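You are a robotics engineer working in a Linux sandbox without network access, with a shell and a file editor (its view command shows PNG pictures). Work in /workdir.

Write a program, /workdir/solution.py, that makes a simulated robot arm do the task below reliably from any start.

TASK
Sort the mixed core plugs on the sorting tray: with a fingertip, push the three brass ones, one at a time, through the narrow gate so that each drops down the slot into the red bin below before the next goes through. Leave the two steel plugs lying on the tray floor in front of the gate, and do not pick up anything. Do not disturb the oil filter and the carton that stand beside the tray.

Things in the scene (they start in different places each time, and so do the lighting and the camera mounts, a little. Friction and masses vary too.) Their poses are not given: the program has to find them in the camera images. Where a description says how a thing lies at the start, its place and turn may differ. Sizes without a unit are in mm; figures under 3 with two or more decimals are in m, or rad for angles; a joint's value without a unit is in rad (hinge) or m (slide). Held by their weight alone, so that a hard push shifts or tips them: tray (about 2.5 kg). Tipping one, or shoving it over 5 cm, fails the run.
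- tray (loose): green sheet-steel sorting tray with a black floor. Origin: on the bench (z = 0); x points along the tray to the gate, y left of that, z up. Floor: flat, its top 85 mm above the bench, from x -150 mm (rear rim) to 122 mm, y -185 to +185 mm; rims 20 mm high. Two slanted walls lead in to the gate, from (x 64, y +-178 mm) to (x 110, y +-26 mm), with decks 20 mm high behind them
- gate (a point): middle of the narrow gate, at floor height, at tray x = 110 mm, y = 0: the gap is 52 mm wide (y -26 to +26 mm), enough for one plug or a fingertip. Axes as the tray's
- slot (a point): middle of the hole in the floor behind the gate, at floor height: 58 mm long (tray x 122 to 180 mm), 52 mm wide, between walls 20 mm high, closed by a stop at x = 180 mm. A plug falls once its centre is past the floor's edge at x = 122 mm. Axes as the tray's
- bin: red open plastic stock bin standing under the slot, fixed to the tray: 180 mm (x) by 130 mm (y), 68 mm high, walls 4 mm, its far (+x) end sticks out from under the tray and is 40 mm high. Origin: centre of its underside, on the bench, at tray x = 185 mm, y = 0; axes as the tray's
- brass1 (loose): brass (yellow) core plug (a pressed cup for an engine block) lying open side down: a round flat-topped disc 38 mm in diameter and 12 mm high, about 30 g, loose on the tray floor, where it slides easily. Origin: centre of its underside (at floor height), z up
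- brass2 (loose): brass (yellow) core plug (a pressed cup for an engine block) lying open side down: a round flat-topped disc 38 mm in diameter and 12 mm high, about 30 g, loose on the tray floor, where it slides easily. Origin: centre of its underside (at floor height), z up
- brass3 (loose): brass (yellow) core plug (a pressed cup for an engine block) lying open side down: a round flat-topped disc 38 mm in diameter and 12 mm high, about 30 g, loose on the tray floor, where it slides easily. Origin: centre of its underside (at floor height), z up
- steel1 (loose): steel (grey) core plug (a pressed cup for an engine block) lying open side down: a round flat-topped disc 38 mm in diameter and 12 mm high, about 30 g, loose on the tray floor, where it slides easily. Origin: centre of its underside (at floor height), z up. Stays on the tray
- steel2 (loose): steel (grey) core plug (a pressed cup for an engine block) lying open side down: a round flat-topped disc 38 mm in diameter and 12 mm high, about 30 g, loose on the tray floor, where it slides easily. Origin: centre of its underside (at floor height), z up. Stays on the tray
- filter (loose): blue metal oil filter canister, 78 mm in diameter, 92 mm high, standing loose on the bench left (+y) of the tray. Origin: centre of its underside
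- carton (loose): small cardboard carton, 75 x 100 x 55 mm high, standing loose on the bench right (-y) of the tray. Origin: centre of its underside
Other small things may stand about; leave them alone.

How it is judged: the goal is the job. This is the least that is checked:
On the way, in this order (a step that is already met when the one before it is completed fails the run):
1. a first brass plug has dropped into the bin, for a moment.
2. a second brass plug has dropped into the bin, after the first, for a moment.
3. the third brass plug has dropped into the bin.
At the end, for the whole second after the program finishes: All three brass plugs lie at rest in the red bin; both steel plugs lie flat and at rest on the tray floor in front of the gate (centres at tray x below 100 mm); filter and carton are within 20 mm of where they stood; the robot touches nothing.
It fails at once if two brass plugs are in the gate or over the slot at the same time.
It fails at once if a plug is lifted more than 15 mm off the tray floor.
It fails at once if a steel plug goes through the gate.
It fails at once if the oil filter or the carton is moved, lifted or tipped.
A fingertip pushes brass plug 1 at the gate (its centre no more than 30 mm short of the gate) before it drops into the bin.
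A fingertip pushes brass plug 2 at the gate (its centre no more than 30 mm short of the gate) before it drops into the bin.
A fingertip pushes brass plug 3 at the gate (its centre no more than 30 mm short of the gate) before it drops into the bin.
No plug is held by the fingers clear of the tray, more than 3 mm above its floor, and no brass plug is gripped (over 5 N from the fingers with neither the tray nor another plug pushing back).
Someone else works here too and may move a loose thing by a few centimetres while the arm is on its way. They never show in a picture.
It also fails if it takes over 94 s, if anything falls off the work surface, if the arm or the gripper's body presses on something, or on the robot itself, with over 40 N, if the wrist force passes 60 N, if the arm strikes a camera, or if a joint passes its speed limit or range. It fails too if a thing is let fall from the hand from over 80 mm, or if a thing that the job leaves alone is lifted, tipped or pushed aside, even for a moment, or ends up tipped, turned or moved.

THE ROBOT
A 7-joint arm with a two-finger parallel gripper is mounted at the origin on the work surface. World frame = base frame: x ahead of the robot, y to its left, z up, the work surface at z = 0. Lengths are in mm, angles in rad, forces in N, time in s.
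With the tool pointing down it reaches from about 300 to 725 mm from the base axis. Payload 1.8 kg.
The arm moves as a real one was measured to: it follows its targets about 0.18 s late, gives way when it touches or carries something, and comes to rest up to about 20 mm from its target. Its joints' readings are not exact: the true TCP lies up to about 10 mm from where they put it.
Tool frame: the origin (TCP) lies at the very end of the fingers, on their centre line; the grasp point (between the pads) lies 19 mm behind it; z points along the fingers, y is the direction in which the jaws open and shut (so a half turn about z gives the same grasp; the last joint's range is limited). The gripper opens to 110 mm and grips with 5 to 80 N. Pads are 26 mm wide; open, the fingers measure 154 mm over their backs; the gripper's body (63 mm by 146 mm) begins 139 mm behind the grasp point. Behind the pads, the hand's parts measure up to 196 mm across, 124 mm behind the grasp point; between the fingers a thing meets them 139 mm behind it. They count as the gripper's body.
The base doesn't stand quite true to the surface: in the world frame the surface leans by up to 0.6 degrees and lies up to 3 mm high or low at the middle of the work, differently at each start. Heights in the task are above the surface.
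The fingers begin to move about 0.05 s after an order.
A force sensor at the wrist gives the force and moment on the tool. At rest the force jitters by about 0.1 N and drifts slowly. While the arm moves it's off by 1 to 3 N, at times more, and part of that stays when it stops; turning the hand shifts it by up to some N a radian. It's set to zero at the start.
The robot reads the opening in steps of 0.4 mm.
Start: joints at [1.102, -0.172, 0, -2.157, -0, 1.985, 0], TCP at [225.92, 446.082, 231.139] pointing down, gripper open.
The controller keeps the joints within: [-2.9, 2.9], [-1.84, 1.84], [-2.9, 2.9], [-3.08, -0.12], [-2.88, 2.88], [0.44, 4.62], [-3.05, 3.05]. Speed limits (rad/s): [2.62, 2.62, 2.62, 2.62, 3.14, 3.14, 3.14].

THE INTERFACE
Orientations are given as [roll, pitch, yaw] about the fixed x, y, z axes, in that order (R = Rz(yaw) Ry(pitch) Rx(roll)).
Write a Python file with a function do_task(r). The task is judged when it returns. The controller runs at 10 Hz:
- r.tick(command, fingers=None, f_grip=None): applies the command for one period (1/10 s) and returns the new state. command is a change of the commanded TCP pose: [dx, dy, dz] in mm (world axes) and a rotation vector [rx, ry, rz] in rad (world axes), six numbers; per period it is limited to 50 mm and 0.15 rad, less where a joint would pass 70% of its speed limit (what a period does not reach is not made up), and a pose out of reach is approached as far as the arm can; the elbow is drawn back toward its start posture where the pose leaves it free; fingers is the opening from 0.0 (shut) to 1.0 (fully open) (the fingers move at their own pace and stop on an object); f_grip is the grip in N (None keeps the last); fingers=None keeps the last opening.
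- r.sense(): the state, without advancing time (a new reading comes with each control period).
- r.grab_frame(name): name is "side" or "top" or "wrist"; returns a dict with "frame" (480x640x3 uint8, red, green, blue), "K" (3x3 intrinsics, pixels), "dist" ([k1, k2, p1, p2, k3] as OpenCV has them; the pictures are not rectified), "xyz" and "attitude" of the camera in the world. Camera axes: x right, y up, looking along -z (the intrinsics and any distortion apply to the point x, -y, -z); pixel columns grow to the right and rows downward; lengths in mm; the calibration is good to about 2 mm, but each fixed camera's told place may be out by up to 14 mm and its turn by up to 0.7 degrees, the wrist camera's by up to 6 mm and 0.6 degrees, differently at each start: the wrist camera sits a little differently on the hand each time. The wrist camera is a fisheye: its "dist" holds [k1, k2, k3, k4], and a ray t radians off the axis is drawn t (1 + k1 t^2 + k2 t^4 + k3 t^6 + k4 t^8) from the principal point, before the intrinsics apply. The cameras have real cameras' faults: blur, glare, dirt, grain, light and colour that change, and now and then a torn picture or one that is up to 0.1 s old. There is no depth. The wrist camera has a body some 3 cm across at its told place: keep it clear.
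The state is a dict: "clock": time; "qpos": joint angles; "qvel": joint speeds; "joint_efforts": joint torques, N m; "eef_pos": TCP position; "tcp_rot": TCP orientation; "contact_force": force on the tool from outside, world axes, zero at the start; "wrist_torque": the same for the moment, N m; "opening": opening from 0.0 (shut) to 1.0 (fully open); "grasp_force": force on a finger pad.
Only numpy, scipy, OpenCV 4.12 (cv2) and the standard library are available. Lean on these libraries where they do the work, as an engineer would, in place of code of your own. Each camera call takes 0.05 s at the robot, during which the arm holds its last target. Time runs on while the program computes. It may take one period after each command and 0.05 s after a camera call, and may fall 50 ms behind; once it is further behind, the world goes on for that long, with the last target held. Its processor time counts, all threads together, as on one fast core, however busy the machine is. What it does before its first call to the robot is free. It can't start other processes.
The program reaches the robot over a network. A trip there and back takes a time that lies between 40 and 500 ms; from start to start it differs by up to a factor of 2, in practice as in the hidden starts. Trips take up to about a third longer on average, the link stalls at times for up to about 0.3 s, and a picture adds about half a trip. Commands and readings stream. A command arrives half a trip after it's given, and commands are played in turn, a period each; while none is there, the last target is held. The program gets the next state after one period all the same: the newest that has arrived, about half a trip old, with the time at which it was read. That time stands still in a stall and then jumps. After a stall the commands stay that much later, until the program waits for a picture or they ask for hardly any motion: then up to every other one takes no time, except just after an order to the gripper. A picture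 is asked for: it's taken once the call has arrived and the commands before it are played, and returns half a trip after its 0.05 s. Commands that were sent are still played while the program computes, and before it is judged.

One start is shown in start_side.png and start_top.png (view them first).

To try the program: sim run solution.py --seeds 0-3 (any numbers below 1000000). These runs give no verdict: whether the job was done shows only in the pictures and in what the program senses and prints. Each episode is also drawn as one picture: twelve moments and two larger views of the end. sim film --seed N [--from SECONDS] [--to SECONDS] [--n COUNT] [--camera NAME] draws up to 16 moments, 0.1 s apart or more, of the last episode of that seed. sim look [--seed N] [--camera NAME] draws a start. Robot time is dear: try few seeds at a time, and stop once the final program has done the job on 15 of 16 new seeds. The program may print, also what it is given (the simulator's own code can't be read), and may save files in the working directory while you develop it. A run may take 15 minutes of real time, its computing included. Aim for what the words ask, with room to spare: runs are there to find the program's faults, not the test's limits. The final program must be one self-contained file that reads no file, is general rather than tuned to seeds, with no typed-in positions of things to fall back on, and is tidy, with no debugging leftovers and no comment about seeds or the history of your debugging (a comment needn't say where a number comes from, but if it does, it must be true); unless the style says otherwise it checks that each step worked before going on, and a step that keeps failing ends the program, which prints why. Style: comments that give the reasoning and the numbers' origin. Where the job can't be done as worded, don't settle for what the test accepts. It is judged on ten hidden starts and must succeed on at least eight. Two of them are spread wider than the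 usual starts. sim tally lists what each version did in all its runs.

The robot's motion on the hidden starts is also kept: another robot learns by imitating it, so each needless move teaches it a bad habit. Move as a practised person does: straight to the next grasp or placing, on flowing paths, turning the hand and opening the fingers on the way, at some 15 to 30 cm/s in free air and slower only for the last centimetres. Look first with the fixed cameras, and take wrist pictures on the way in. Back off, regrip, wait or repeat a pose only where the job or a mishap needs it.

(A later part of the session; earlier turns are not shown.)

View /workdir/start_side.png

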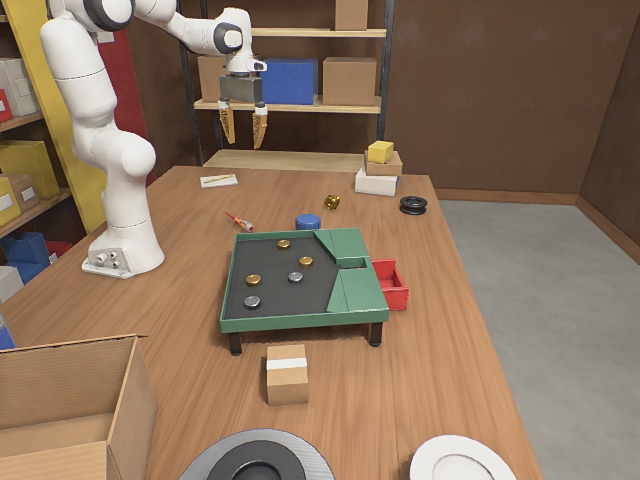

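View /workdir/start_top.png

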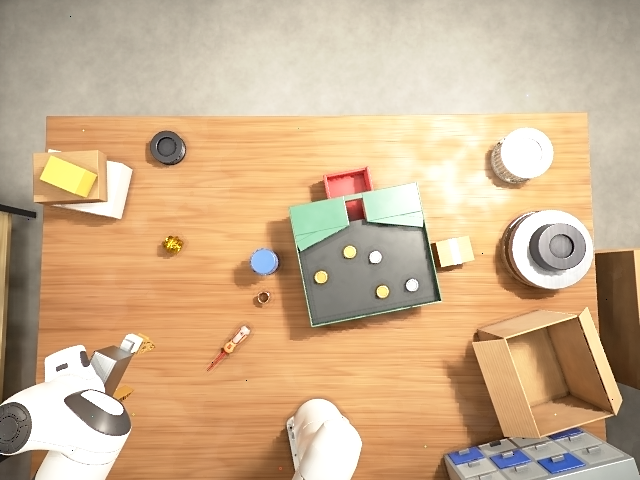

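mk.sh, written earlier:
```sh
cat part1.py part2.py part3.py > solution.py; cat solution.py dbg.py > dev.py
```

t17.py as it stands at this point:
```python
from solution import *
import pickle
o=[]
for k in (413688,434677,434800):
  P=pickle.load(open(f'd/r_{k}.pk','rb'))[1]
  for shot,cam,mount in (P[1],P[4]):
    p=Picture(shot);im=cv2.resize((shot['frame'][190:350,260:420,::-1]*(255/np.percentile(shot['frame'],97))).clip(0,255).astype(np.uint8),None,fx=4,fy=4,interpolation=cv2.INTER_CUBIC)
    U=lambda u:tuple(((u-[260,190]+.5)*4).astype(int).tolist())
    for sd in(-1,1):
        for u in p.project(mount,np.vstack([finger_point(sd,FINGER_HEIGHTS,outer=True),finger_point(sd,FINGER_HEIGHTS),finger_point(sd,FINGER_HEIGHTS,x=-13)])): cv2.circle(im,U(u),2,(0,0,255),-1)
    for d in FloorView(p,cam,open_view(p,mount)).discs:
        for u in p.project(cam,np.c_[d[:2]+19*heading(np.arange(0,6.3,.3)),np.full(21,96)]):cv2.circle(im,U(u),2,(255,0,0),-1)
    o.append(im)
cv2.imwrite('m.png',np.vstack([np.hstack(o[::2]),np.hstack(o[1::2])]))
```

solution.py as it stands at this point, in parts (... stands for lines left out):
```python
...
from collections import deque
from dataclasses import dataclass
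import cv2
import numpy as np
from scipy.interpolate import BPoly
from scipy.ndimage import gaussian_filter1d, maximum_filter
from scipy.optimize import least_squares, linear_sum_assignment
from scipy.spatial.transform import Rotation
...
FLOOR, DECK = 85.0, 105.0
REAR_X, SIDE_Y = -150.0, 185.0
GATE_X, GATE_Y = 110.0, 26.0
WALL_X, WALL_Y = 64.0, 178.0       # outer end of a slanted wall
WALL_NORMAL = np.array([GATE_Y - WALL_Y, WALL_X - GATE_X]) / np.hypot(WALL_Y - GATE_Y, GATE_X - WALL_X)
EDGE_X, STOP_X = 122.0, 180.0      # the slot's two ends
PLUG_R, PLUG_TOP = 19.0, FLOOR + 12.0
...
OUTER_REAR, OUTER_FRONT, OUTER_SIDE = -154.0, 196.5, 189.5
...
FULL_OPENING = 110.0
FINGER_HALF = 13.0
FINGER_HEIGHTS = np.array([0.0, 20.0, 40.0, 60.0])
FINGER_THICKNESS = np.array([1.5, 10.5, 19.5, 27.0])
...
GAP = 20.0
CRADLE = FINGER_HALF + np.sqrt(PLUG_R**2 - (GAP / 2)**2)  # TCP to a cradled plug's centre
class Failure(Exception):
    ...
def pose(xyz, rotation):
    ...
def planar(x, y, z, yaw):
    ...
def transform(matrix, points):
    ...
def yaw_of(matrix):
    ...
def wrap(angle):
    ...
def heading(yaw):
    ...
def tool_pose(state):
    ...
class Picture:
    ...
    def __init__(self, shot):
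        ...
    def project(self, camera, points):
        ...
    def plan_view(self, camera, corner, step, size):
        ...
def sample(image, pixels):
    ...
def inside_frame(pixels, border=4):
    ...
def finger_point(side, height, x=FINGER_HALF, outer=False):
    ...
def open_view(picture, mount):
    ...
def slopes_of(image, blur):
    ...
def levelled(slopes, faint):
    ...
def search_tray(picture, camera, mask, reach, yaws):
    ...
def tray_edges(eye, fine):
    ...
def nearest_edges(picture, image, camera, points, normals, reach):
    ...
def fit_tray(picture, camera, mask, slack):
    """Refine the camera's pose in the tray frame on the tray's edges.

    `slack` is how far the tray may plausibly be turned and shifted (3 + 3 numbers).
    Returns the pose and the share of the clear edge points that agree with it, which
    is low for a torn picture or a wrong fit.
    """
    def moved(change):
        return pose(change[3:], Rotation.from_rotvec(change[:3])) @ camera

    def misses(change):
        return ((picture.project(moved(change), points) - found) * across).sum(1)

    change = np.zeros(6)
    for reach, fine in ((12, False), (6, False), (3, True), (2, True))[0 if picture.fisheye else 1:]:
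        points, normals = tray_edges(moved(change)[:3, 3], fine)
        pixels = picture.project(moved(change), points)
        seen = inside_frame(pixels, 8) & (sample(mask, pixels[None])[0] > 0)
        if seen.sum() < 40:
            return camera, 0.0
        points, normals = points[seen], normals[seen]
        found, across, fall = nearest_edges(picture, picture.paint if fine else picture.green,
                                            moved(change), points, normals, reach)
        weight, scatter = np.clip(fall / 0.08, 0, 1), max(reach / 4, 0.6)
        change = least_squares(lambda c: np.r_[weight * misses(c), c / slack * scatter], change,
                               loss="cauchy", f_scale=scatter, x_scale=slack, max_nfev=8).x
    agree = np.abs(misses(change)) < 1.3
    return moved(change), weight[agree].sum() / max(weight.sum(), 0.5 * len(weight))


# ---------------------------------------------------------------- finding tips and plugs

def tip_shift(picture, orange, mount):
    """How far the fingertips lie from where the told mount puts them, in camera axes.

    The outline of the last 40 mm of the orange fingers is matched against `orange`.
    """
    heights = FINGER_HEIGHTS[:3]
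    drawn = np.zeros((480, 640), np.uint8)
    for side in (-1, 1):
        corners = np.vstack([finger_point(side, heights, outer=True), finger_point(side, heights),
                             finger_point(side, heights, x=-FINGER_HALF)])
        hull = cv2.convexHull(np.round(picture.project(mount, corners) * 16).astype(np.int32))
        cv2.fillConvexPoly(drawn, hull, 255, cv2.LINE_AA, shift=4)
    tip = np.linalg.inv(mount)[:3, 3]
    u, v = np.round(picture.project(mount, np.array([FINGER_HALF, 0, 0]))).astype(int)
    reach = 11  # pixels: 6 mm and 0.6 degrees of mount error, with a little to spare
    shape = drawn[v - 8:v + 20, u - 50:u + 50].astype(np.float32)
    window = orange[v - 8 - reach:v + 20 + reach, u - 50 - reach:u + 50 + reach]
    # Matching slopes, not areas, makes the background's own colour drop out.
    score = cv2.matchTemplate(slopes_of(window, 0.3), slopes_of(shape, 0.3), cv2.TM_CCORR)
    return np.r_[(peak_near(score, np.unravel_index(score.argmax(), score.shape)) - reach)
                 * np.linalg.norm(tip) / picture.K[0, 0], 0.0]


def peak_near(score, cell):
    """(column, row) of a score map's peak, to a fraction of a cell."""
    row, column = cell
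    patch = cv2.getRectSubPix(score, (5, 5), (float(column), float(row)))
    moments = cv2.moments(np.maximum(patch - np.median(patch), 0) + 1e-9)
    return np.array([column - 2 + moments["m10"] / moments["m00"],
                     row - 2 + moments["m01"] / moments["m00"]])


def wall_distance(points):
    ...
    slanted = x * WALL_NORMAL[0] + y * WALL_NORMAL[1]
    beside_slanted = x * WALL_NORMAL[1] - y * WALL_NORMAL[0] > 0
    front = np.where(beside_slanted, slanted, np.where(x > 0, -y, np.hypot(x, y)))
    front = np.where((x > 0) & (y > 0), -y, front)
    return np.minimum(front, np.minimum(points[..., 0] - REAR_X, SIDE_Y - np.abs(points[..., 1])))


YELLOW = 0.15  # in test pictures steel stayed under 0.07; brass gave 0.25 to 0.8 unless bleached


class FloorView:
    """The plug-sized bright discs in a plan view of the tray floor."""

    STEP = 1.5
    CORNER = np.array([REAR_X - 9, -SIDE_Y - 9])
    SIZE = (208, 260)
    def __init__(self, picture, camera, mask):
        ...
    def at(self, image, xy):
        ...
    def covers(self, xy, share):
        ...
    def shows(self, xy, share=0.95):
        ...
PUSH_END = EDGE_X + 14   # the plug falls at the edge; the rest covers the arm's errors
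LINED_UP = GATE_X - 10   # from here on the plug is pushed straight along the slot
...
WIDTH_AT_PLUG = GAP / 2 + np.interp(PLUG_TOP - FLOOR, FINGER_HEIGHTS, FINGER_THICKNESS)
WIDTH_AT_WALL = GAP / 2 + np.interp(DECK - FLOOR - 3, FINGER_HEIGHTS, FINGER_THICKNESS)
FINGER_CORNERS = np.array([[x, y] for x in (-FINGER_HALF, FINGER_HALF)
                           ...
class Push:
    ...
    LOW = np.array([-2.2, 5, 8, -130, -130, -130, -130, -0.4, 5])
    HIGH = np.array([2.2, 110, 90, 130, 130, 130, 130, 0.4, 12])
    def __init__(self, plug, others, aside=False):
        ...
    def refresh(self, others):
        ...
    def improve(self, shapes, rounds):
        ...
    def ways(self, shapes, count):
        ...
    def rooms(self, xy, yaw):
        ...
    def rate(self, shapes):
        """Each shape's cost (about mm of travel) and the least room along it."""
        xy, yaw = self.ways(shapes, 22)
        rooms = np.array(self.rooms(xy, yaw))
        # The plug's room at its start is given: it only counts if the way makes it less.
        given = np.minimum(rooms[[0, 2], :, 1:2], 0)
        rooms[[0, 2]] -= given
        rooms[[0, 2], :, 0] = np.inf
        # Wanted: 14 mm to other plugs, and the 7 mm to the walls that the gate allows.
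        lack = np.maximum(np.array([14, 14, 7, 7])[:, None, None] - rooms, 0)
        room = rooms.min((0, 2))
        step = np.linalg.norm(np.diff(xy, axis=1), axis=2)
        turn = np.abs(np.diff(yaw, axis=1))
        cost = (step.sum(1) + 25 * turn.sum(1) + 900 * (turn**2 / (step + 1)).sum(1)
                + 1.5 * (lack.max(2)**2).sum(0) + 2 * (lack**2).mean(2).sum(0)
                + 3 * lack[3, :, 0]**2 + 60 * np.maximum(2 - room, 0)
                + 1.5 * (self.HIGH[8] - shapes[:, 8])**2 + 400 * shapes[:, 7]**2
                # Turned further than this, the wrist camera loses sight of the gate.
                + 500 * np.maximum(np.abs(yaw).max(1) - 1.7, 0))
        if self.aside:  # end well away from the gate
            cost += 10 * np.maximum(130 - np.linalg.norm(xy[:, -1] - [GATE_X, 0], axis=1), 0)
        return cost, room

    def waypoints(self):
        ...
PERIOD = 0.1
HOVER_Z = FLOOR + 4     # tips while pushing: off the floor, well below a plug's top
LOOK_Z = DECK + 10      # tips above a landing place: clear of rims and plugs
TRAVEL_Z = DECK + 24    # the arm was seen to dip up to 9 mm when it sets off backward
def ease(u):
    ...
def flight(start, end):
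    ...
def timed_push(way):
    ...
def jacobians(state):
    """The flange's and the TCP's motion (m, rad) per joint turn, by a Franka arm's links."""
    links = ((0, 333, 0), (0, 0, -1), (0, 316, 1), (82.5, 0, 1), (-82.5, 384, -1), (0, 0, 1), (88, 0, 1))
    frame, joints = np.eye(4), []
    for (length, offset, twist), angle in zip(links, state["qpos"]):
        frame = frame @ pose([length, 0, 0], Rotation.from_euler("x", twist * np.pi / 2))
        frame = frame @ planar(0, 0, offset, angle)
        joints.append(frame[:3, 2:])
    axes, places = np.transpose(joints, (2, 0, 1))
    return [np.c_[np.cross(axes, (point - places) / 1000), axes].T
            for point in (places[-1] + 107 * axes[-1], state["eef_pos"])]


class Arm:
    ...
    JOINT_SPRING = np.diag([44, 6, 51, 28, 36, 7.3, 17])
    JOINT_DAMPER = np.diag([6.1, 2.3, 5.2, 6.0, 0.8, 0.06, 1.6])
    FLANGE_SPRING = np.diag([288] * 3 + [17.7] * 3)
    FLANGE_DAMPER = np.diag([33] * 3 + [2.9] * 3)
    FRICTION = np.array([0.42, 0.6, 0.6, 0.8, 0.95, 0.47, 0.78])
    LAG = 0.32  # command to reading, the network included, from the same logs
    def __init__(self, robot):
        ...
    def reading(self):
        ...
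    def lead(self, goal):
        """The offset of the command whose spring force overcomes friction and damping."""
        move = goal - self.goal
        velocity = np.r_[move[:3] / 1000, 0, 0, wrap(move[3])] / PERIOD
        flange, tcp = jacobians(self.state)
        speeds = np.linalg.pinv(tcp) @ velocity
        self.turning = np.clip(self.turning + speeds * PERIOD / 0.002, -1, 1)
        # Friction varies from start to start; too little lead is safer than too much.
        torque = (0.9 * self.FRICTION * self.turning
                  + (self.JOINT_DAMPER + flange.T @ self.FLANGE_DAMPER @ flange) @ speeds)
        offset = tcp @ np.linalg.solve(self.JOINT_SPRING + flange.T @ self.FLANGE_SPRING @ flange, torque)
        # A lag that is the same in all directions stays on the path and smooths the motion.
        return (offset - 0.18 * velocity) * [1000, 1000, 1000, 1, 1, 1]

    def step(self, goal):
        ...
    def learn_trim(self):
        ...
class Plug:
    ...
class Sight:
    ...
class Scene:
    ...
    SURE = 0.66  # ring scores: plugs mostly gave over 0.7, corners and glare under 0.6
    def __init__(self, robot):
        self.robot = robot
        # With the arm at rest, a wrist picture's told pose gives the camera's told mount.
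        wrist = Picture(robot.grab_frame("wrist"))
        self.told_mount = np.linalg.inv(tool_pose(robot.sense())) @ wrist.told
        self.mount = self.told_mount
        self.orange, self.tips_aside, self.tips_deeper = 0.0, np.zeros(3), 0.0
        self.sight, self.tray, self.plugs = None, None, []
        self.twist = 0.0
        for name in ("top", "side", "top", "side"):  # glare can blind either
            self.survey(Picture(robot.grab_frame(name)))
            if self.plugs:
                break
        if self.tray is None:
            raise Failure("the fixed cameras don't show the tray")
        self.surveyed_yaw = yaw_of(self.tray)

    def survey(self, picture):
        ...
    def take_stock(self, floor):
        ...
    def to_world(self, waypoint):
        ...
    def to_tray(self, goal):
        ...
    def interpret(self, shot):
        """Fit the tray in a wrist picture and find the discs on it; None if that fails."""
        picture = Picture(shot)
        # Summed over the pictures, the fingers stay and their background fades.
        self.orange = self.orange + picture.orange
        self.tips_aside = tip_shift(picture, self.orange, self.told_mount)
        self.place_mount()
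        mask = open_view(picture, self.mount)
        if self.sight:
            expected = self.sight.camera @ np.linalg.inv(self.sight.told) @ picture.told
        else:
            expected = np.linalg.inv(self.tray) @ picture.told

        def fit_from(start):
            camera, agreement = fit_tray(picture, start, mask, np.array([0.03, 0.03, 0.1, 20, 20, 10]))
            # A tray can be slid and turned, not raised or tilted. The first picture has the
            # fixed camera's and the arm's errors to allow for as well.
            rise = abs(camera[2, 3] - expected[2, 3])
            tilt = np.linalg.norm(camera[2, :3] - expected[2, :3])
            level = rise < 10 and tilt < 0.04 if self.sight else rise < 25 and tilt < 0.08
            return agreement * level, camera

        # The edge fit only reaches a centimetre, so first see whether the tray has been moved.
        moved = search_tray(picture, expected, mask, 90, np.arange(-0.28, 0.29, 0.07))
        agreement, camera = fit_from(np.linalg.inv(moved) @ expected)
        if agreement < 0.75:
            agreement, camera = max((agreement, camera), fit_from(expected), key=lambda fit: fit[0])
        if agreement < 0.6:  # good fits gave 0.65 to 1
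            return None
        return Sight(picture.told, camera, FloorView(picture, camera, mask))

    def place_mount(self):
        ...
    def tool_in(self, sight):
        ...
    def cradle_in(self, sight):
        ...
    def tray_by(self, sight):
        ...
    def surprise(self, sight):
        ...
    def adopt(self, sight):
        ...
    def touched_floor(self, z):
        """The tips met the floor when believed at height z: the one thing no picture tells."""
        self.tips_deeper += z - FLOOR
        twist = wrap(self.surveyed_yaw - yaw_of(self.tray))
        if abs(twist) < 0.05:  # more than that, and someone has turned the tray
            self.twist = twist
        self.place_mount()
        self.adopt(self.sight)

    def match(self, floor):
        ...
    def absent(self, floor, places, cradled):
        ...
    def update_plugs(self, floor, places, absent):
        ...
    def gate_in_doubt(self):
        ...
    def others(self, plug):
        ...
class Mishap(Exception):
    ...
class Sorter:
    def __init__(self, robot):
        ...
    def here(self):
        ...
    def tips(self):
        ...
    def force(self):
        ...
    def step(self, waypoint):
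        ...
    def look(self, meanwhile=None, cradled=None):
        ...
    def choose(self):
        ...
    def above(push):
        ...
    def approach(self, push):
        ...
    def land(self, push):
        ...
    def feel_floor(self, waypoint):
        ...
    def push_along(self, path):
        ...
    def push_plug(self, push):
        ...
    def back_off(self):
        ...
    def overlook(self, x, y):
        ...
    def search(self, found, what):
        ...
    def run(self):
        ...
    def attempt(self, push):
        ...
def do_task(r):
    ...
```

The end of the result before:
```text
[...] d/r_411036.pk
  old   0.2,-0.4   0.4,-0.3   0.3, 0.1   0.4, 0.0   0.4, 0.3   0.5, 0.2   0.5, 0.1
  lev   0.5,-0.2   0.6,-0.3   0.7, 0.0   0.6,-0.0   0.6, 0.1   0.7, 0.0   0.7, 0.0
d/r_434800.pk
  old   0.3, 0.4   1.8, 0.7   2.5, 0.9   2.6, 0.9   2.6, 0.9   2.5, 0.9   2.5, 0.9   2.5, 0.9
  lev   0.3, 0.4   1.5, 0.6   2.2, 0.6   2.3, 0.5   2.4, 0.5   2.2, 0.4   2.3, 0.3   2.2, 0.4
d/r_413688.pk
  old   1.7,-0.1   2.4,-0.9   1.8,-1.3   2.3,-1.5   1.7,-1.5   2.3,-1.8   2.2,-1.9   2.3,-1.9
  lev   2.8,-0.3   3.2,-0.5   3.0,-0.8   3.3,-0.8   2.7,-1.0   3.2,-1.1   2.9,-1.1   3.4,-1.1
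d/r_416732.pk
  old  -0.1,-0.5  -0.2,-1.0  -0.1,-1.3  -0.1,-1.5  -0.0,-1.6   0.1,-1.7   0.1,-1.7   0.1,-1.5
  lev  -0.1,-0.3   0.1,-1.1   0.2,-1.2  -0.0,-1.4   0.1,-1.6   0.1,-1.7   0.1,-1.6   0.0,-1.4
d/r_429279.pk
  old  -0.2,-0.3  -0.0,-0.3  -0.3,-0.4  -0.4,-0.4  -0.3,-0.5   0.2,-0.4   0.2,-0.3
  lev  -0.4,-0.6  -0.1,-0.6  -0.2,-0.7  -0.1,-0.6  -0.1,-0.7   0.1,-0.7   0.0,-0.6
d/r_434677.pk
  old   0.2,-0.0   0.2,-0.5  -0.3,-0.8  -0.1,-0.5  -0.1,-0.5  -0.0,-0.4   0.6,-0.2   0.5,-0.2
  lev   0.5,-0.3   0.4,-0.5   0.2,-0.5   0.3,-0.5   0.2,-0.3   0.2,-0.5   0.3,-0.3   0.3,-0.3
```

```bash
cd /workdir && python3 - <<'E'
import re
def rep(f,a,b):
    s=open(f).read()
    if a not in s: return False
    open(f,'w').write(s.replace(a,b)); return True
def R(a,b):
    assert any(rep(f,a,b) for f in ('part1.py','part2.py','part3.py')),a
R('''        self.tips_aside = tip_shift(picture, self.orange, self.told_mount)
''','''        self.tips_aside = self.tips_aside + tip_shift(picture, self.orange, self.mount)
''')
R('"""How far the fingertips lie from where the told mount puts them, in camera axes.','"""How far the fingertips lie from where that mount puts them, in camera axes.')
R('''agree with it, which
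    is low for a torn picture or a wrong fit.''','''agree with it.''')
R("# Turned further than this, the wrist camera loses sight of the gate.","# Beyond about a quarter turn, the hand would be pushing away from the gate.")
R("if abs(twist) < 0.05:  # more than that, and someone has turned the tray","if abs(twist) < 0.065:  # measured: up to 0.045; much more, and the tray has been turned")
R("in test pictures steel stayed under 0.07;","in test pictures steel gave up to about 0.1;")
R('''    links = ((0, 333, 0), (0, 0, -1), (0, 316, 1), (82.5, 0, 1), (-82.5, 384, -1), (0, 0, 1), (88, 0, 1))
''','''    links = ((0, 333, 0), (0, 0, -1), (0, 316, 1), (82.5, 0, 1),
             (-82.5, 384, -1), (0, 0, 1), (88, 0, 1))  # length, offset, twist in quarter turns
''')
R('''        self.turning = np.clip(self.turning + speeds''','''        # Friction changes sides over a small turn (4 mrad), so jitter doesn't flip the lead.
        self.turning = np.clip(self.turning + speeds''')
R('''        offset = tcp @ np.linalg.solve(self.JOINT_SPRING + flange.T @ self.FLANGE_SPRING @ flange, torque)
        # A lag that is the same in all directions stays on the path and smooths the motion.
''','''        stiffness = self.JOINT_SPRING + flange.T @ self.FLANGE_SPRING @ flange
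        offset = tcp @ np.linalg.solve(stiffness, torque)
        # The arm's stated lag of 0.18 s is left in: being the same in all directions, it
        # stays on the path and smooths the motion.
''')
E
sh mk.sh; awk 'length>104' solution.py
cat > t19.py <<'E'
from solution import *
import pickle
o=[]
for k in (413688,434677,434800,416732):
  P=pickle.load(open(f'd/r_{k}.pk','rb'))[1]
  mount=P[0][2];acc=0
  for i,(shot,cam,_) in enumerate(P[:5]):
    p=Picture(shot);acc=acc+p.orange;s=tip_shift(p,acc,mount);mount=mount@planar(*-s,0);print(k,i,s.round(1))
    if i not in(1,4):continue
    im=cv2.resize((shot['frame'][230:330,280:400,::-1]*(255/np.percentile(shot['frame'],97))).clip(0,255).astype(np.uint8),None,fx=4,fy=4,interpolation=cv2.INTER_CUBIC)
    U=lambda u:tuple(((u-[280,230]+.5)*4).astype(int).tolist())
    for sd in(-1,1):
        for u in p.project(mount,np.vstack([finger_point(sd,FINGER_HEIGHTS,outer=True),finger_point(sd,FINGER_HEIGHTS),finger_point(sd,FINGER_HEIGHTS,x=-13)])): cv2.circle(im,U(u),2,(0,0,255),-1)
    o.append(im)
cv2.imwrite('m.png',np.vstack([np.hstack(o[::2]),np.hstack(o[1::2])]))
E
OMP_NUM_THREADS=1 python3 t19.py
```

View /workdir/m.png

```text
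413688 0 [ 1.5 -0.1  0. ]
413688 1 [ 0.5 -0.8  0. ]
413688 2 [-0.5 -0.2  0. ]
413688 3 [ 0.4 -0.   0. ]
413688 4 [-0.5 -0.1  0. ]
434677 0 [ 0.2 -0.   0. ]
434677 1 [-0.1 -0.4  0. ]
434677 2 [-0.4 -0.2  0. ]
434677 3 [0.5 0.4 0. ]
434677 4 [-0.2 -0.1  0. ]
434800 0 [0.3 0.3 0. ]
434800 1 [1.  0.2 0. ]
434800 2 [0.6 0.1 0. ]
434800 3 [0. 0. 0.]
434800 4 [0.  0.1 0. ]
416732 0 [-0.1 -0.5  0. ]
416732 1 [ 0.1 -0.4  0. ]
416732 2 [ 0.  -0.3  0. ]
416732 3 [-0.1 -0.1  0. ]
416732 4 [ 0.1 -0.   0. ]
```

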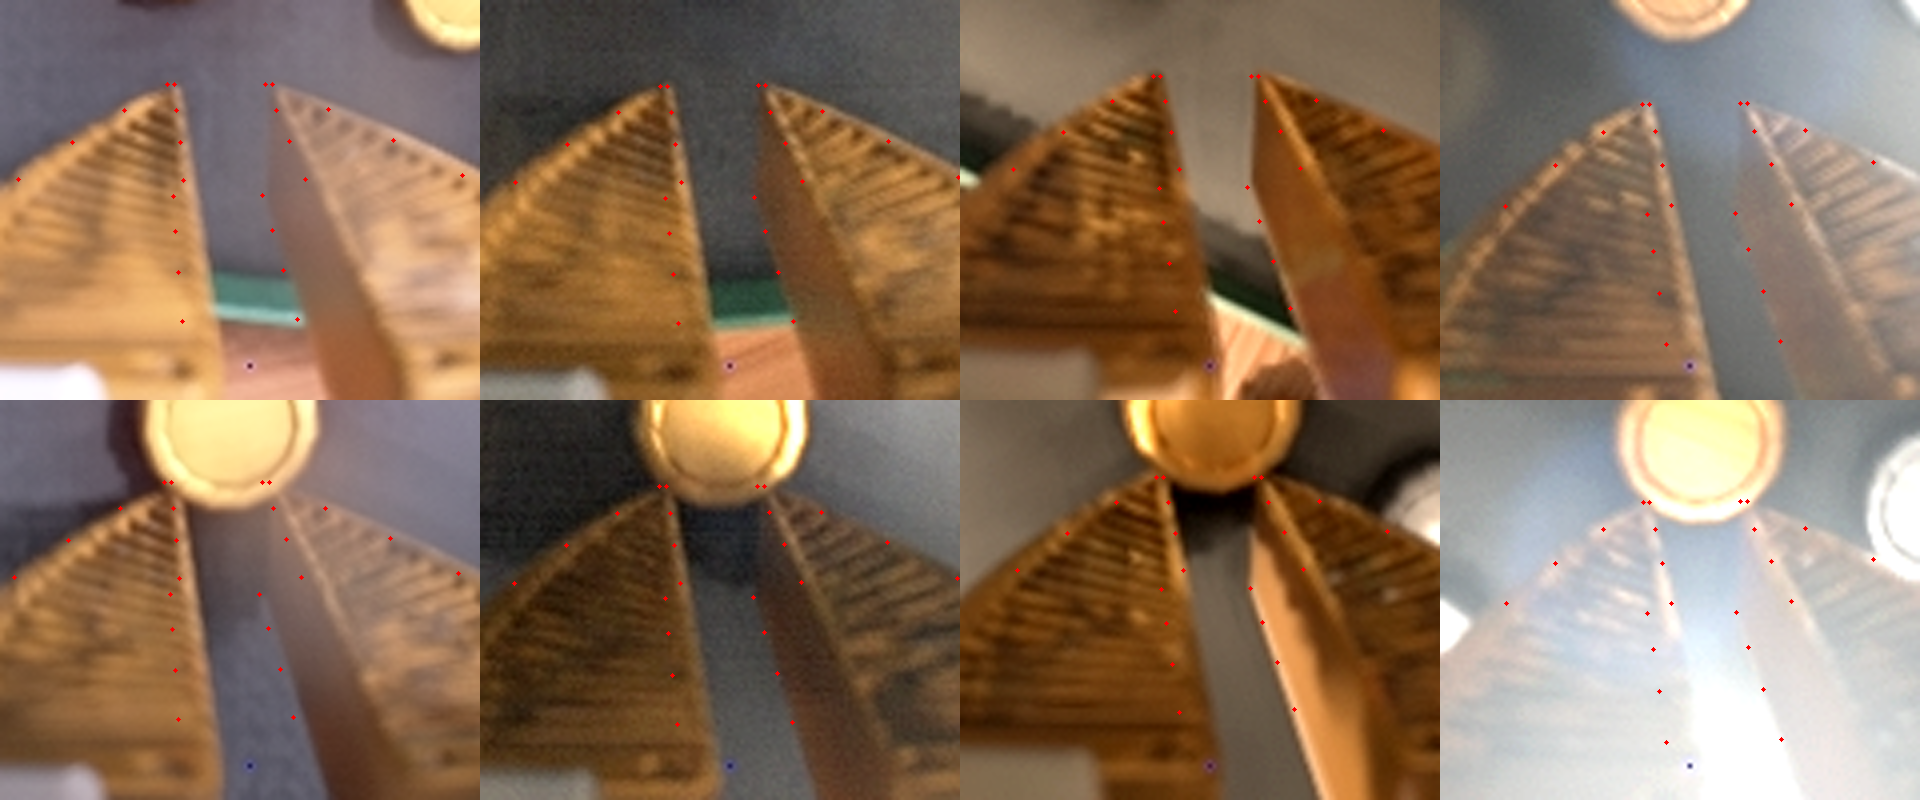

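```bash
cd /workdir && ls pics | head -3; sim run solution.py --seeds 100-103
```

```text
film_10_1.png
film_10_2.png
film_10_3.png
seed 100: ran (41.68 s, 1.21 s of it while the program computed)
  peaks (forces smoothed over 0.04 s; joint_speed as a share of its limit): {'wrist_N': 7.07, 'joint_speed': 0.4}
  printed:
    the plug has slipped off the tips; trying again
    stopped: the pictures keep disagreeing about where the plugs are
seed 101: ran (21.57 s, 0.23 s of it while the program computed)
  peaks (forces smoothed over 0.04 s; joint_speed as a share of its limit): {'wrist_N': 6.66, 'joint_speed': 0.4}
  printed:
    done: three brass plugs have dropped, two steel plugs lie on the tray
seed 102: ran (21.32 s, 0.25 s of it while the program computed)
  peaks (forces smoothed over 0.04 s; joint_speed as a share of its limit): {'wrist_N': 5.35, 'joint_speed': 0.5}
  printed:
    done: three brass plugs have dropped, two steel plugs lie on the tray
seed 103: ran (23.17 s, 0.22 s of it while the program computed)
  peaks (forces smoothed over 0.04 s; joint_speed as a share of its limit): {'wrist_N': 6.46, 'joint_speed': 0.48}
  printed:
    done: three brass plugs have dropped, two steel plugs lie on the tray
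seed 100 drawn, picture: /workdir/pics/film_40_100.png
seed 101 drawn, picture: /workdir/pics/film_40_101.png
seed 102 drawn, picture: /workdir/pics/film_40_102.png
seed 103 drawn, picture: /workdir/pics/film_40_103.png
4 run
```

View /workdir/pics/film_40_100.png

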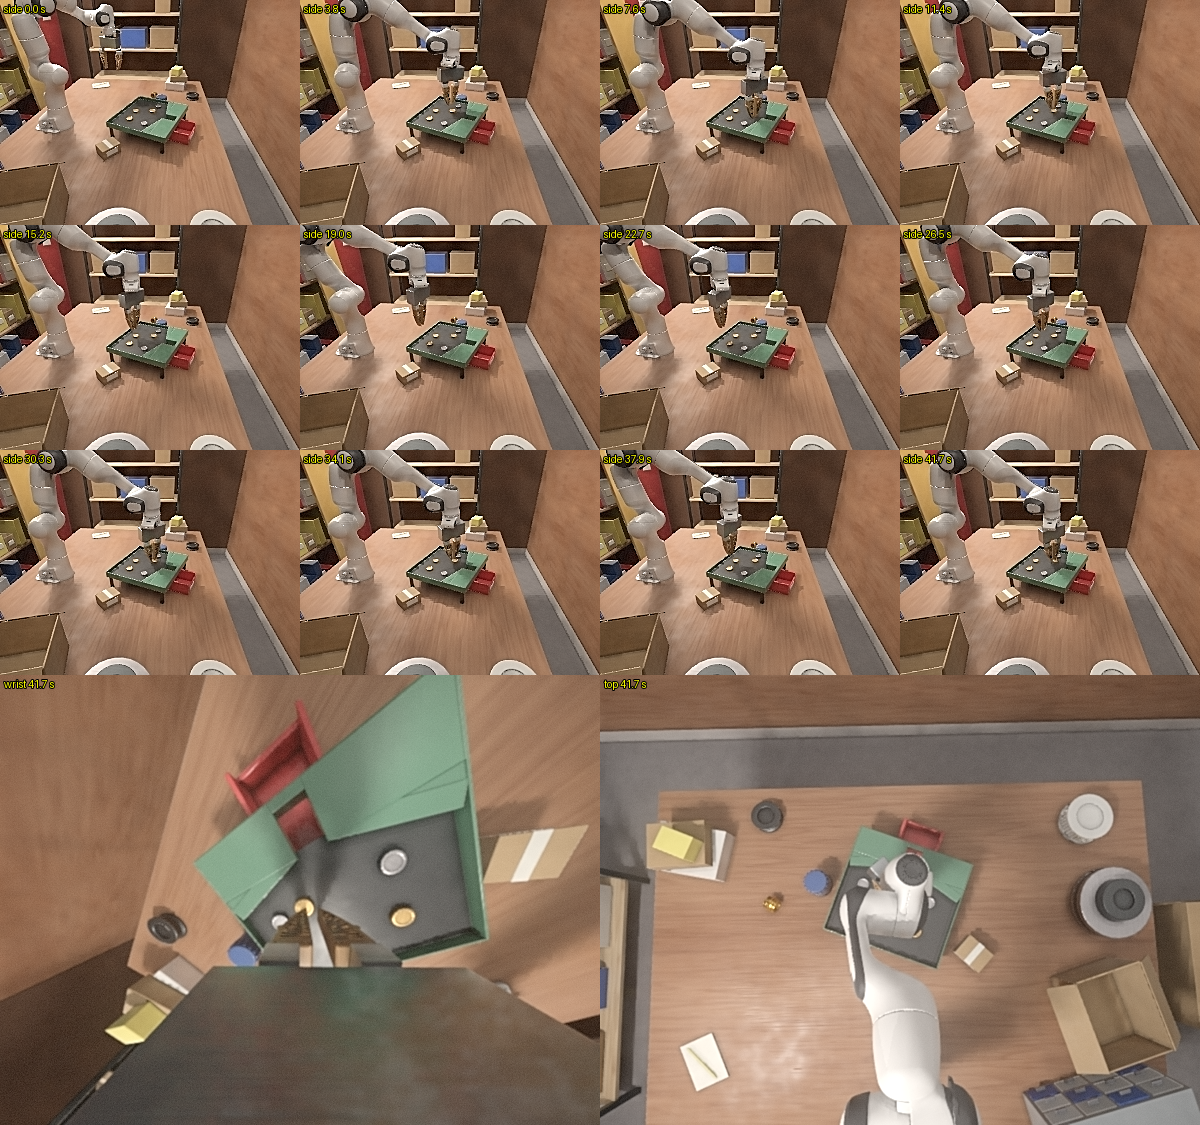

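```bash
cd /workdir && sim run dev.py --seeds 100
```

```text
seed 100: ran (21.11 s, 0.13 s of it while the program computed)
  peaks (forces smoothed over 0.04 s; joint_speed as a share of its limit): {'wrist_N': 5.56, 'joint_speed': 0.43}
  printed:
    done: three brass plugs have dropped, two steel plugs lie on the tray
    key 438209
    survey [([-78.0, 9.0], True), ([-64.0, -86.0], True), ([15.0, 50.0], True), ([22.0, 119.0], False), ([35.0, -97.0], False)][523.0, 4.0]-0.36
    0 t=0.3 choose [15.0, 50.0] room 8.9 aside False land [-18.7, 73.4, -0.6]
    18 look#0 tip [-170.2, 128.4, 162.5] news [-6.6, -20.1, -5.9] (-64,-86 0.88 0.7) (15,50 0.87 0.7) (-79,10 0.87 0.6) (36,-98 0.86 0.0) (22,120 0.84 0.0) (-120,162 0.42 -0.0) near []
    27 look#1 tip [-17.9, 61.1, 123.5] news [-1.0, -5.4, 2.4] (-65,-87 0.86 0.5) (35,-98 0.85 0.0) (21,120 0.76 -0.0) (14,49 0.75 0.4) (60,96 0.43 -0.0) near [[33.3, -8.8]]
    40 touch 0.4 aside [-0.9, 3.1, 0.0] twist 0.033
    50 look#2 tip [21.7, 42.8, 90.2] news [0.6, 0.9, -0.3] (35,-98 0.84 0.0) (-65,-86 0.83 0.4) (45,28 0.82 0.4) (57,82 0.54 0.0) (38,156 0.43 -0.0) near [[27.4, -0.2], [7.8, -51.9]]
    40-64 PUSH z 2.7..6.7 exy 1.9 fxy 2.4 fz 5.1
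    64 t=7.3 choose [-79.0, 10.0] room 8.9 aside False land [-120.3, 12.2, -0.1]
    81 look#3 tip [-122.7, 10.1, 122.6] news [-1.1, -2.1, -0.3] (-65,-87 0.84 0.5) (35,-98 0.81 -0.0) (-80,8 0.78 0.6) (21,120 0.73 0.0) near [[43.2, 1.6]]
    104 look#4 tip [6.6, 4.3, 89.6] news [0.4, 1.5, 0.7] (34,-98 0.84 0.0) (35,2 0.83 0.5) (21,120 0.72 -0.0) near [[28.0, 1.4]]
    87-116 PUSH z 2.1..7.0 exy 2.4 fxy 1.6 fz 1.4
    116 t=12.8 choose [-65.0, -87.0] room 8.9 aside False land [-100.0, -108.3, 0.6]
    133 look#5 tip [-100.4, -108.7, 123.3] news [-0.7, 0.3, -0.6] (21,120 0.85 0.0) (-66,-87 0.82 0.5) (34,-98 0.77 -0.0) (-126,-22 0.41 0.0) near [[40.6, 0.1]]
    157 look#6 tip [16.8, -37.2, 89.7] news [0.6, -0.3, 0.5] (41,-23 0.84 0.5) (21,120 0.76 -0.0) near [[27.6, 0.5]]
    139-170 PUSH z 2.4..5.3 exy 4.5 fxy 1.4 fz 2.3
    181 look#7 tip [44.2, 6.7, 166.2] news [0.4, 1.7, 0.2] (35,-98 0.83 0.0) (22,120 0.73 -0.0) near []
seed 100 drawn, picture: /workdir/pics/film_41_100.png
1 run
```

```bash
cd /workdir && cat > t20.py <<'E'
from solution import *
import pickle
P=pickle.load(open('d/r_438209.pk','rb'))[1]
pics=[Picture(s[0]) for s in P]
true=P[-1][2]
for off in ([0,0],[0,8],[0,12],[0,-12],[9,0],[-9,0],[9,9],[-9,9],[12,12],[-12,12]):
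    mount=true@planar(-off[0],-off[1],0,0);acc=0;t=np.array([*off,0.]);out=[]
    for p in pics:
        acc=acc+p.orange;s=tip_shift(p,acc,mount);mount=mount@planar(*-s,0);t=t+s;out.append(t[:2].round().astype(int).tolist())
    print(off,out)
o=[]
for s,p in zip(P[:3],pics):
    a=s[0]['frame'][200:360,220:460,::-1];b=p.orange[200:360,220:460];b=cv2.cvtColor(cv2.normalize(b,None,0,255,cv2.NORM_MINMAX).astype(np.uint8),cv2.COLOR_GRAY2BGR)
    o.append(np.vstack([a,b]))
cv2.imwrite('m.png',cv2.resize(np.hstack(o),None,fx=2.5,fy=2.5))
E
OMP_NUM_THREADS=1 python3 t20.py
```

View /workdir/m.png

```text
[0, 0] [[-10, 6], [-21, 14], [-30, 22], [-28, 21], [-28, 21], [-28, 21], [-28, 21], [-28, 21]]
[0, 8] [[4, 18], [5, 28], [5, 32], [5, 31], [5, 31], [5, 31], [5, 31], [5, 31]]
[0, 12] [[4, 19], [5, 29], [5, 32], [5, 31], [5, 31], [5, 31], [5, 31], [5, 31]]
[0, -12] [[-2, -17], [-12, -27], [-13, -37], [-13, -36], [-14, -35], [-24, -36], [-24, -37], [-24, -37]]
[9, 0] [[-2, 0], [0, 0], [0, 0], [0, 0], [0, 0], [0, 0], [0, 0], [0, 0]]
[-9, 0] [[-11, 8], [-20, 14], [-30, 22], [-28, 21], [-28, 21], [-28, 21], [-28, 21], [-28, 21]]
[9, 9] [[2, 19], [5, 29], [5, 32], [5, 31], [5, 31], [5, 31], [5, 31], [5, 31]]
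[-9, 9] [[-20, 13], [-30, 22], [-29, 22], [-29, 21], [-29, 21], [-28, 21], [-28, 21], [-28, 21]]
[12, 12] [[1, 19], [5, 29], [5, 31], [5, 31], [5, 31], [5, 31], [5, 31], [5, 31]]
[-12, 12] [[-20, 14], [-30, 22], [-29, 22], [-29, 21], [-29, 21], [-28, 21], [-28, 21], [-28, 21]]
```

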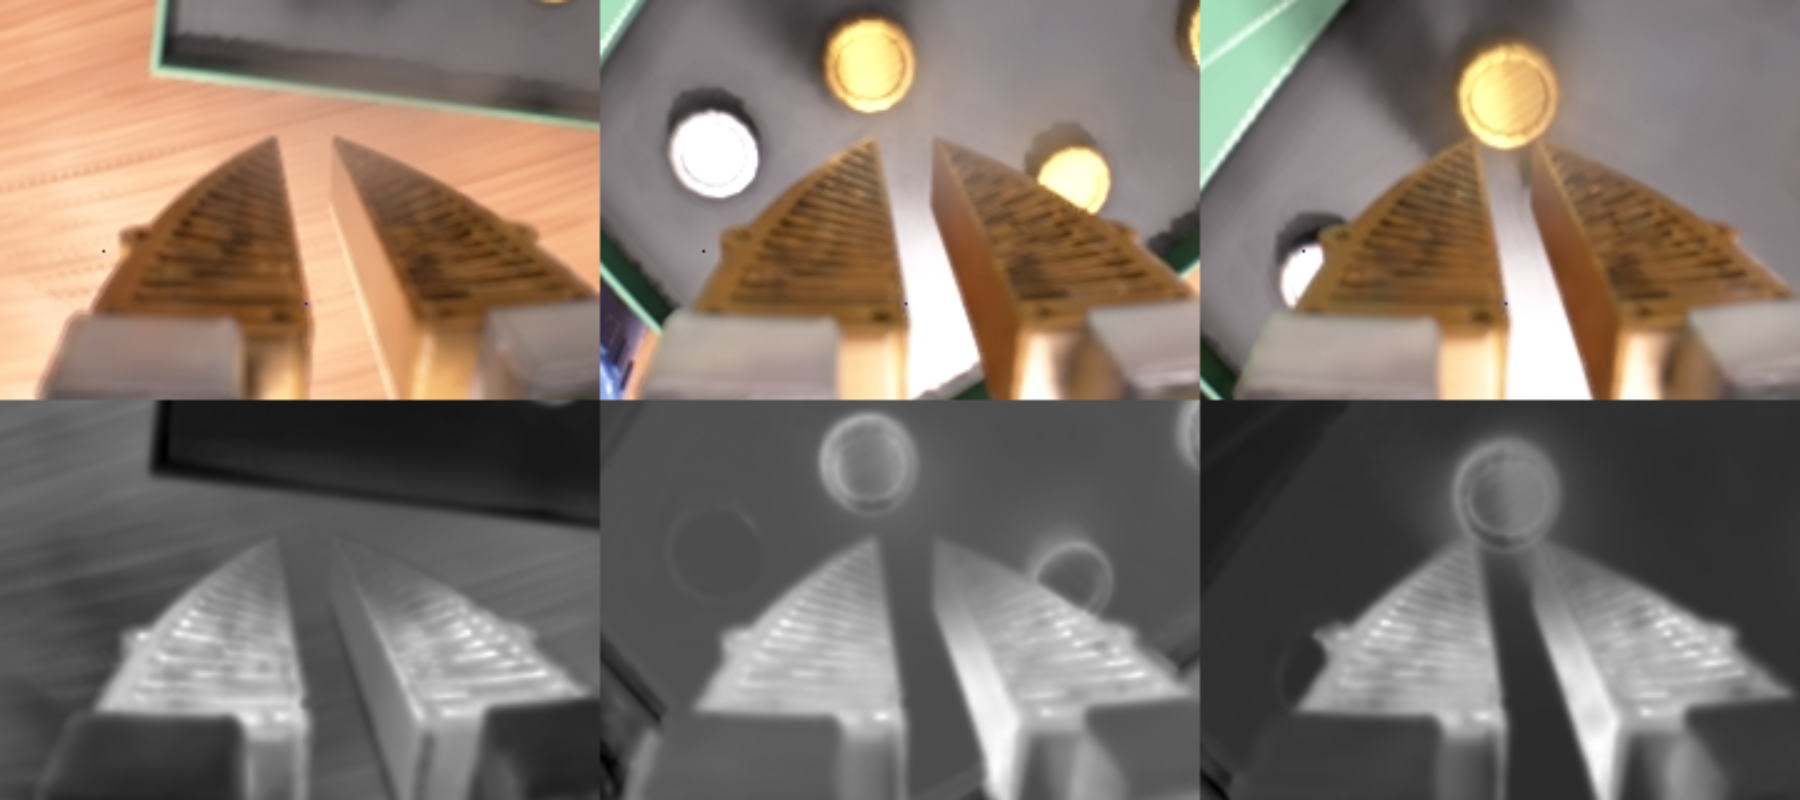

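```bash
cd /workdir && cat > t21.py <<'E'
from solution import *
import pickle,glob,os
def templ(picture,mount,up=8,down=20):
    heights = FINGER_HEIGHTS[:3]
    drawn = np.zeros((480, 640), np.uint8)
    for side in (-1, 1):
        corners = np.vstack([finger_point(side, heights, outer=True), finger_point(side, heights),
                             finger_point(side, heights, x=-FINGER_HALF)])
        hull = cv2.convexHull(np.round(picture.project(mount, corners) * 16).astype(np.int32))
        cv2.fillConvexPoly(drawn, hull, 255, cv2.LINE_AA, shift=4)
    u, v = np.round(picture.project(mount, np.array([FINGER_HALF, 0, 0]))).astype(int)
    return drawn[v - up:v + down, u - 50:u + 50].astype(np.float32),u,v
R=18
def sc(img,T,faint,down,blur=0.3):
    shape,u,v=T
    s=slopes_of(img[v-8-R:v+down+R,u-50-R:u+50+R],blur)
    if faint:s=levelled(s,faint)
    t=slopes_of(shape,0.3)
    return cv2.matchTemplate(s,t,cv2.TM_CCORR)/np.linalg.norm(t,axis=2).sum()
runs=[]
for f in sorted(glob.glob('d/r_*.pk'),key=os.path.getmtime):
    P=pickle.load(open(f,'rb'))[1]
    if len(P)>=4: runs.append((f,[Picture(s[0]) for s in P[:6]],P[-1][2]))
yy,xx=np.mgrid[-R:R+1,-R:R+1]
for name,feat in (('or',lambda p:p.orange),('or-b',lambda p:p.orange-0.5*p.log[...,2])):
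  for faint in (0,0.03,0.015,0.007):
   for down in (20,32):
    M=[];E=[]
    for f,pics,m in runs:
        T=templ(pics[0],m,down=down);acc=np.cumsum([sc(feat(p),T,faint,down) for p in pics],0)
        near=np.hypot(xx,yy)<=4.5;far=np.hypot(xx,yy)>7
        M.append([a[far].max()/a[near].max() for a in acc[[0,1,3]]])
        pk=[peak_near(a,np.unravel_index((a*near).argmax(),a.shape))-R for a in acc[[0,1,-1]]]
        E.append(pk)
    M=np.array(M);E=np.array(E)
    print(name,faint,down,'false/true worst',M.max(0).round(2),'med',np.median(M,0).round(2),'n>1',(M>1).sum(0),'mean',E[:,2].mean(0).round(1),'sd(1 vs last)',(E[:,1]-E[:,2]).std(0).round(2))
E
OMP_NUM_THREADS=1 python3 t21.py
```

```text
or 0 20 false/true worst [1.17 0.77 0.69] med [0.48 0.46 0.45] n>1 [1 0 0] mean [-0.   0.1] sd(1 vs last) [0.57 0.4 ]
or 0 32 false/true worst [1.13 0.85 0.78] med [0.48 0.46 0.44] n>1 [1 0 0] mean [0.6 0.1] sd(1 vs last) [0.35 0.37]
or 0.03 20 false/true worst [0.8  0.64 0.72] med [0.48 0.45 0.44] n>1 [0 0 0] mean [-0. -0.] sd(1 vs last) [0.53 0.34]
or 0.03 32 false/true worst [0.75 0.7  0.72] med [0.55 0.52 0.53] n>1 [0 0 0] mean [ 0.6 -0.2] sd(1 vs last) [0.36 0.38]
or 0.015 20 false/true worst [0.84 0.66 0.74] med [0.49 0.48 0.47] n>1 [0 0 0] mean [-0.1 -0.1] sd(1 vs last) [0.6  0.36]
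or 0.015 32 false/true worst [0.73 0.7  0.73] med [0.57 0.54 0.56] n>1 [0 0 0] mean [ 0.5 -0.2] sd(1 vs last) [0.48 0.58]
or 0.007 20 false/true worst [0.89 0.7  0.76] med [0.53 0.5  0.51] n>1 [0 0 0] mean [-0.4 -0.1] sd(1 vs last) [0.56 0.46]
or 0.007 32 false/true worst [0.75 0.74 0.73] med [0.6  0.57 0.59] n>1 [0 0 0] mean [ 0.5 -0.3] sd(1 vs last) [0.64 0.84]
or-b 0 20 false/true worst [0.75 0.71 0.73] med [0.5  0.53 0.51] n>1 [0 0 0] mean [0.2 0.7] sd(1 vs last) [0.91 0.78]
or-b 0 32 false/true worst [0.72 0.74 0.76] med [0.53 0.49 0.47] n>1 [0 0 0] mean [0.7 0.7] sd(1 vs last) [0.66 0.7 ]
or-b 0.03 20 false/true worst [0.74 0.69 0.81] med [0.52 0.5  0.5 ] n>1 [0 0 0] mean [-0.1  0.2] sd(1 vs last) [0.89 0.67]
or-b 0.03 32 false/true worst [0.73 0.69 0.75] med [0.56 0.53 0.56] n>1 [0 0 0] mean [0.8 0.2] sd(1 vs last) [0.62 0.95]
or-b 0.015 20 false/true worst [0.74 0.7  0.81] med [0.54 0.5  0.52] n>1 [0 0 0] mean [-0.2  0.1] sd(1 vs last) [1.14 0.57]
or-b 0.015 32 false/true worst [0.73 0.69 0.76] med [0.57 0.55 0.59] n>1 [0 0 0] mean [0.8 0.1] sd(1 vs last) [0.67 0.97]
or-b 0.007 20 false/true worst [0.74 0.71 0.82] med [0.57 0.51 0.53] n>1 [0 0 0] mean [-0.5  0.2] sd(1 vs last) [1.13 0.75]
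or-b 0.007 32 false/true worst [0.73 0.71 0.77] med [0.59 0.58 0.62] n>1 [0 0 0] mean [ 0.6 -0. ] sd(1 vs last) [1.29 1.02]
```

```bash
cd /workdir && python3 - <<'E'
def rep(f,a,b):
    s=open(f).read()
    if a not in s: return False
    open(f,'w').write(s.replace(a,b)); return True
def R(a,b):
    assert any(rep(f,a,b) for f in ('part1.py','part2.py','part3.py')),a
s=open('part1.py').read()
a=s.index('def tip_shift');b=s.index('def peak_near')
s=s[:a]+'''def tip_shift(picture, slopes, told_mount, mount):
    """How far the fingertips lie from where the told mount puts them, in camera axes.

    The outline of the fingers' ends, as seen from the best `mount` so far, is matched
    against the slopes of orangeness. The search stays centred on the told place, so a
    wrong match can't lead the next one astray.
    """
    heights = FINGER_HEIGHTS[:3]
    drawn = np.zeros((480, 640), np.uint8)
    for side in (-1, 1):
        corners = np.vstack([finger_point(side, heights, outer=True), finger_point(side, heights),
                             finger_point(side, heights, x=-FINGER_HALF)])
        hull = cv2.convexHull(np.round(picture.project(mount, corners) * 16).astype(np.int32))
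        cv2.fillConvexPoly(drawn, hull, 255, cv2.LINE_AA, shift=4)
    tip, told_tip = (picture.project(m, np.array([FINGER_HALF, 0, 0])) for m in (mount, told_mount))
    (u, v), (told_u, told_v) = np.round([tip, told_tip]).astype(int)
    reach = 13  # pixels: 6 mm and 0.6 degrees of mount error, with some to spare
    shape = drawn[v - 8:v + 20, u - 50:u + 50].astype(np.float32)
    window = slopes[told_v - 8 - reach:told_v + 20 + reach, told_u - 50 - reach:told_u + 50 + reach]
    score = cv2.matchTemplate(window, slopes_of(shape, 0.3), cv2.TM_CCORR)
    peak = peak_near(score, np.unravel_index(score.argmax(), score.shape))
    found = tip + [told_u - u, told_v - v] + peak - reach
    distance = np.linalg.norm(told_mount[:3, 3])
    return np.r_[(found - told_tip) * distance / picture.K[0, 0], 0.0]


'''+s[b:]
open('part1.py','w').write(s)
R('''        # Summed over the pictures, the fingers stay and their background fades.
        self.orange = self.orange + picture.orange
        self.tips_aside = self.tips_aside + tip_shift(picture, self.orange, self.mount)
''','''        # Summed over the pictures, the fingers stay and their background fades. Levelling
        # gives the thin, faint tips as much say as the rest.
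        self.finger_slopes = self.finger_slopes + levelled(slopes_of(picture.orange, 0.3), 0.03)
        self.tips_aside = tip_shift(picture, self.finger_slopes, self.told_mount, self.mount)
''')
R("self.orange, self.tips_aside, self.tips_deeper = 0.0","self.finger_slopes, self.tips_aside, self.tips_deeper = 0.0")
E
sh mk.sh; awk 'length>104' solution.py
cat > t22.py <<'E'
from solution import *
import pickle,glob,os
rng=np.random.default_rng(0)
for f in sorted(glob.glob('d/r_*.pk'),key=os.path.getmtime):
    P=pickle.load(open(f,'rb'))[1]
    if len(P)<4: continue
    pics=[Picture(s[0]) for s in P[:5]];sl=np.cumsum([levelled(slopes_of(p.orange,0.3),0.03) for p in pics],0,dtype=np.float32)
    true=P[-1][2];E=[]
    for a in np.arange(8)*np.pi/4:
        off=7.5*heading(a);told=true@planar(*off,0,0);m=told;e=[]
        for p,s in zip(pics,sl):
            t=tip_shift(p,s,told,m);m=told@planar(*-t,0);e.append(t[:2]-off)
        E.append(e)
    E=np.array(E);print(f,np.linalg.norm(E,axis=2).max(0).round(1),E[:,-1].mean(0).round(1),E[:,-1].std(0).round(1))
E
OMP_NUM_THREADS=1 python3 t22.py
```

```text
d/r_418157.pk [1.8 1.2 1.3 1.1 1.5] [0.8 1.1] [0.1 0.1]
d/r_416198.pk [1.8 0.9 0.7 0.8 0.8] [-0.2 -0.6] [0.1 0.1]
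d/r_409882.pk [0.8 0.5 0.7 0.4 1.1] [-1.  -0.1] [0.1 0.1]
d/r_410140.pk [0.8 0.3 0.7 0.6 0.7] [ 0.3 -0.5] [0.1 0.1]
d/r_414275.pk [1.  0.4 0.4 0.4 0.5] [0.4 0.2] [0.1 0.1]
d/r_446448.pk [1.2 0.6 0.7 0.6 0.8] [-0.3  0.5] [0.1 0.1]
d/r_440166.pk [1.  0.3 0.3 0.4 0.4] [0.3 0. ] [0.1 0.1]
d/r_389027.pk [1.2 0.8 1.4 0.9 0.7] [-0.4  0.2] [0.2 0.1]
d/r_427860.pk [1.5 0.8 0.4 0.4 0.5] [-0.3  0.3] [0.1 0.1]
d/r_449966.pk [1.3 1.  1.3 1.  0.6] [ 0.3 -0.3] [0.2 0.1]
d/r_411423.pk [1.  0.5 0.6 0.5 0.6] [-0.5  0.1] [0.1 0.1]
d/r_401869.pk [2.7 1.7 1.5 1.2 1. ] [-0.7 -0.6] [0.1 0.1]
d/r_445501.pk [1.2 0.7 0.6 0.3 0.5] [0.2 0.3] [0.1 0.1]
d/r_427555.pk [1.6 0.8 1.  1.2 0.9] [-0.1 -0.7] [0.2 0.1]
d/r_428394.pk [1.1 0.6 0.4 0.3 0.3] [-0.   0.1] [0.1 0.1]
d/r_411036.pk [1.3 0.9 0.6 0.7 0.6] [ 0.2 -0.4] [0.1 0.1]
d/r_434800.pk [2.8 0.9 0.6 0.5 0.6] [-0.3  0.3] [0.1 0.1]
d/r_413688.pk [2.9 2.5 2.2 2.3 1.8] [1.3 1.1] [0.1 0.1]
d/r_416732.pk [1.4 0.3 0.2 0.5 0.5] [-0.2 -0.4] [0.1 0.1]
d/r_429279.pk [1.4 0.5 0.6 0.6 0.6] [-0.3 -0.3] [0.1 0.1]
d/r_434677.pk [1.  0.8 1.  0.9 0.8] [-0.5 -0.5] [0.1 0.1]
d/r_438209.pk [20.2  1.9  0.2  0.3  0.4] [0.2 0.1] [0.1 0.1]
```

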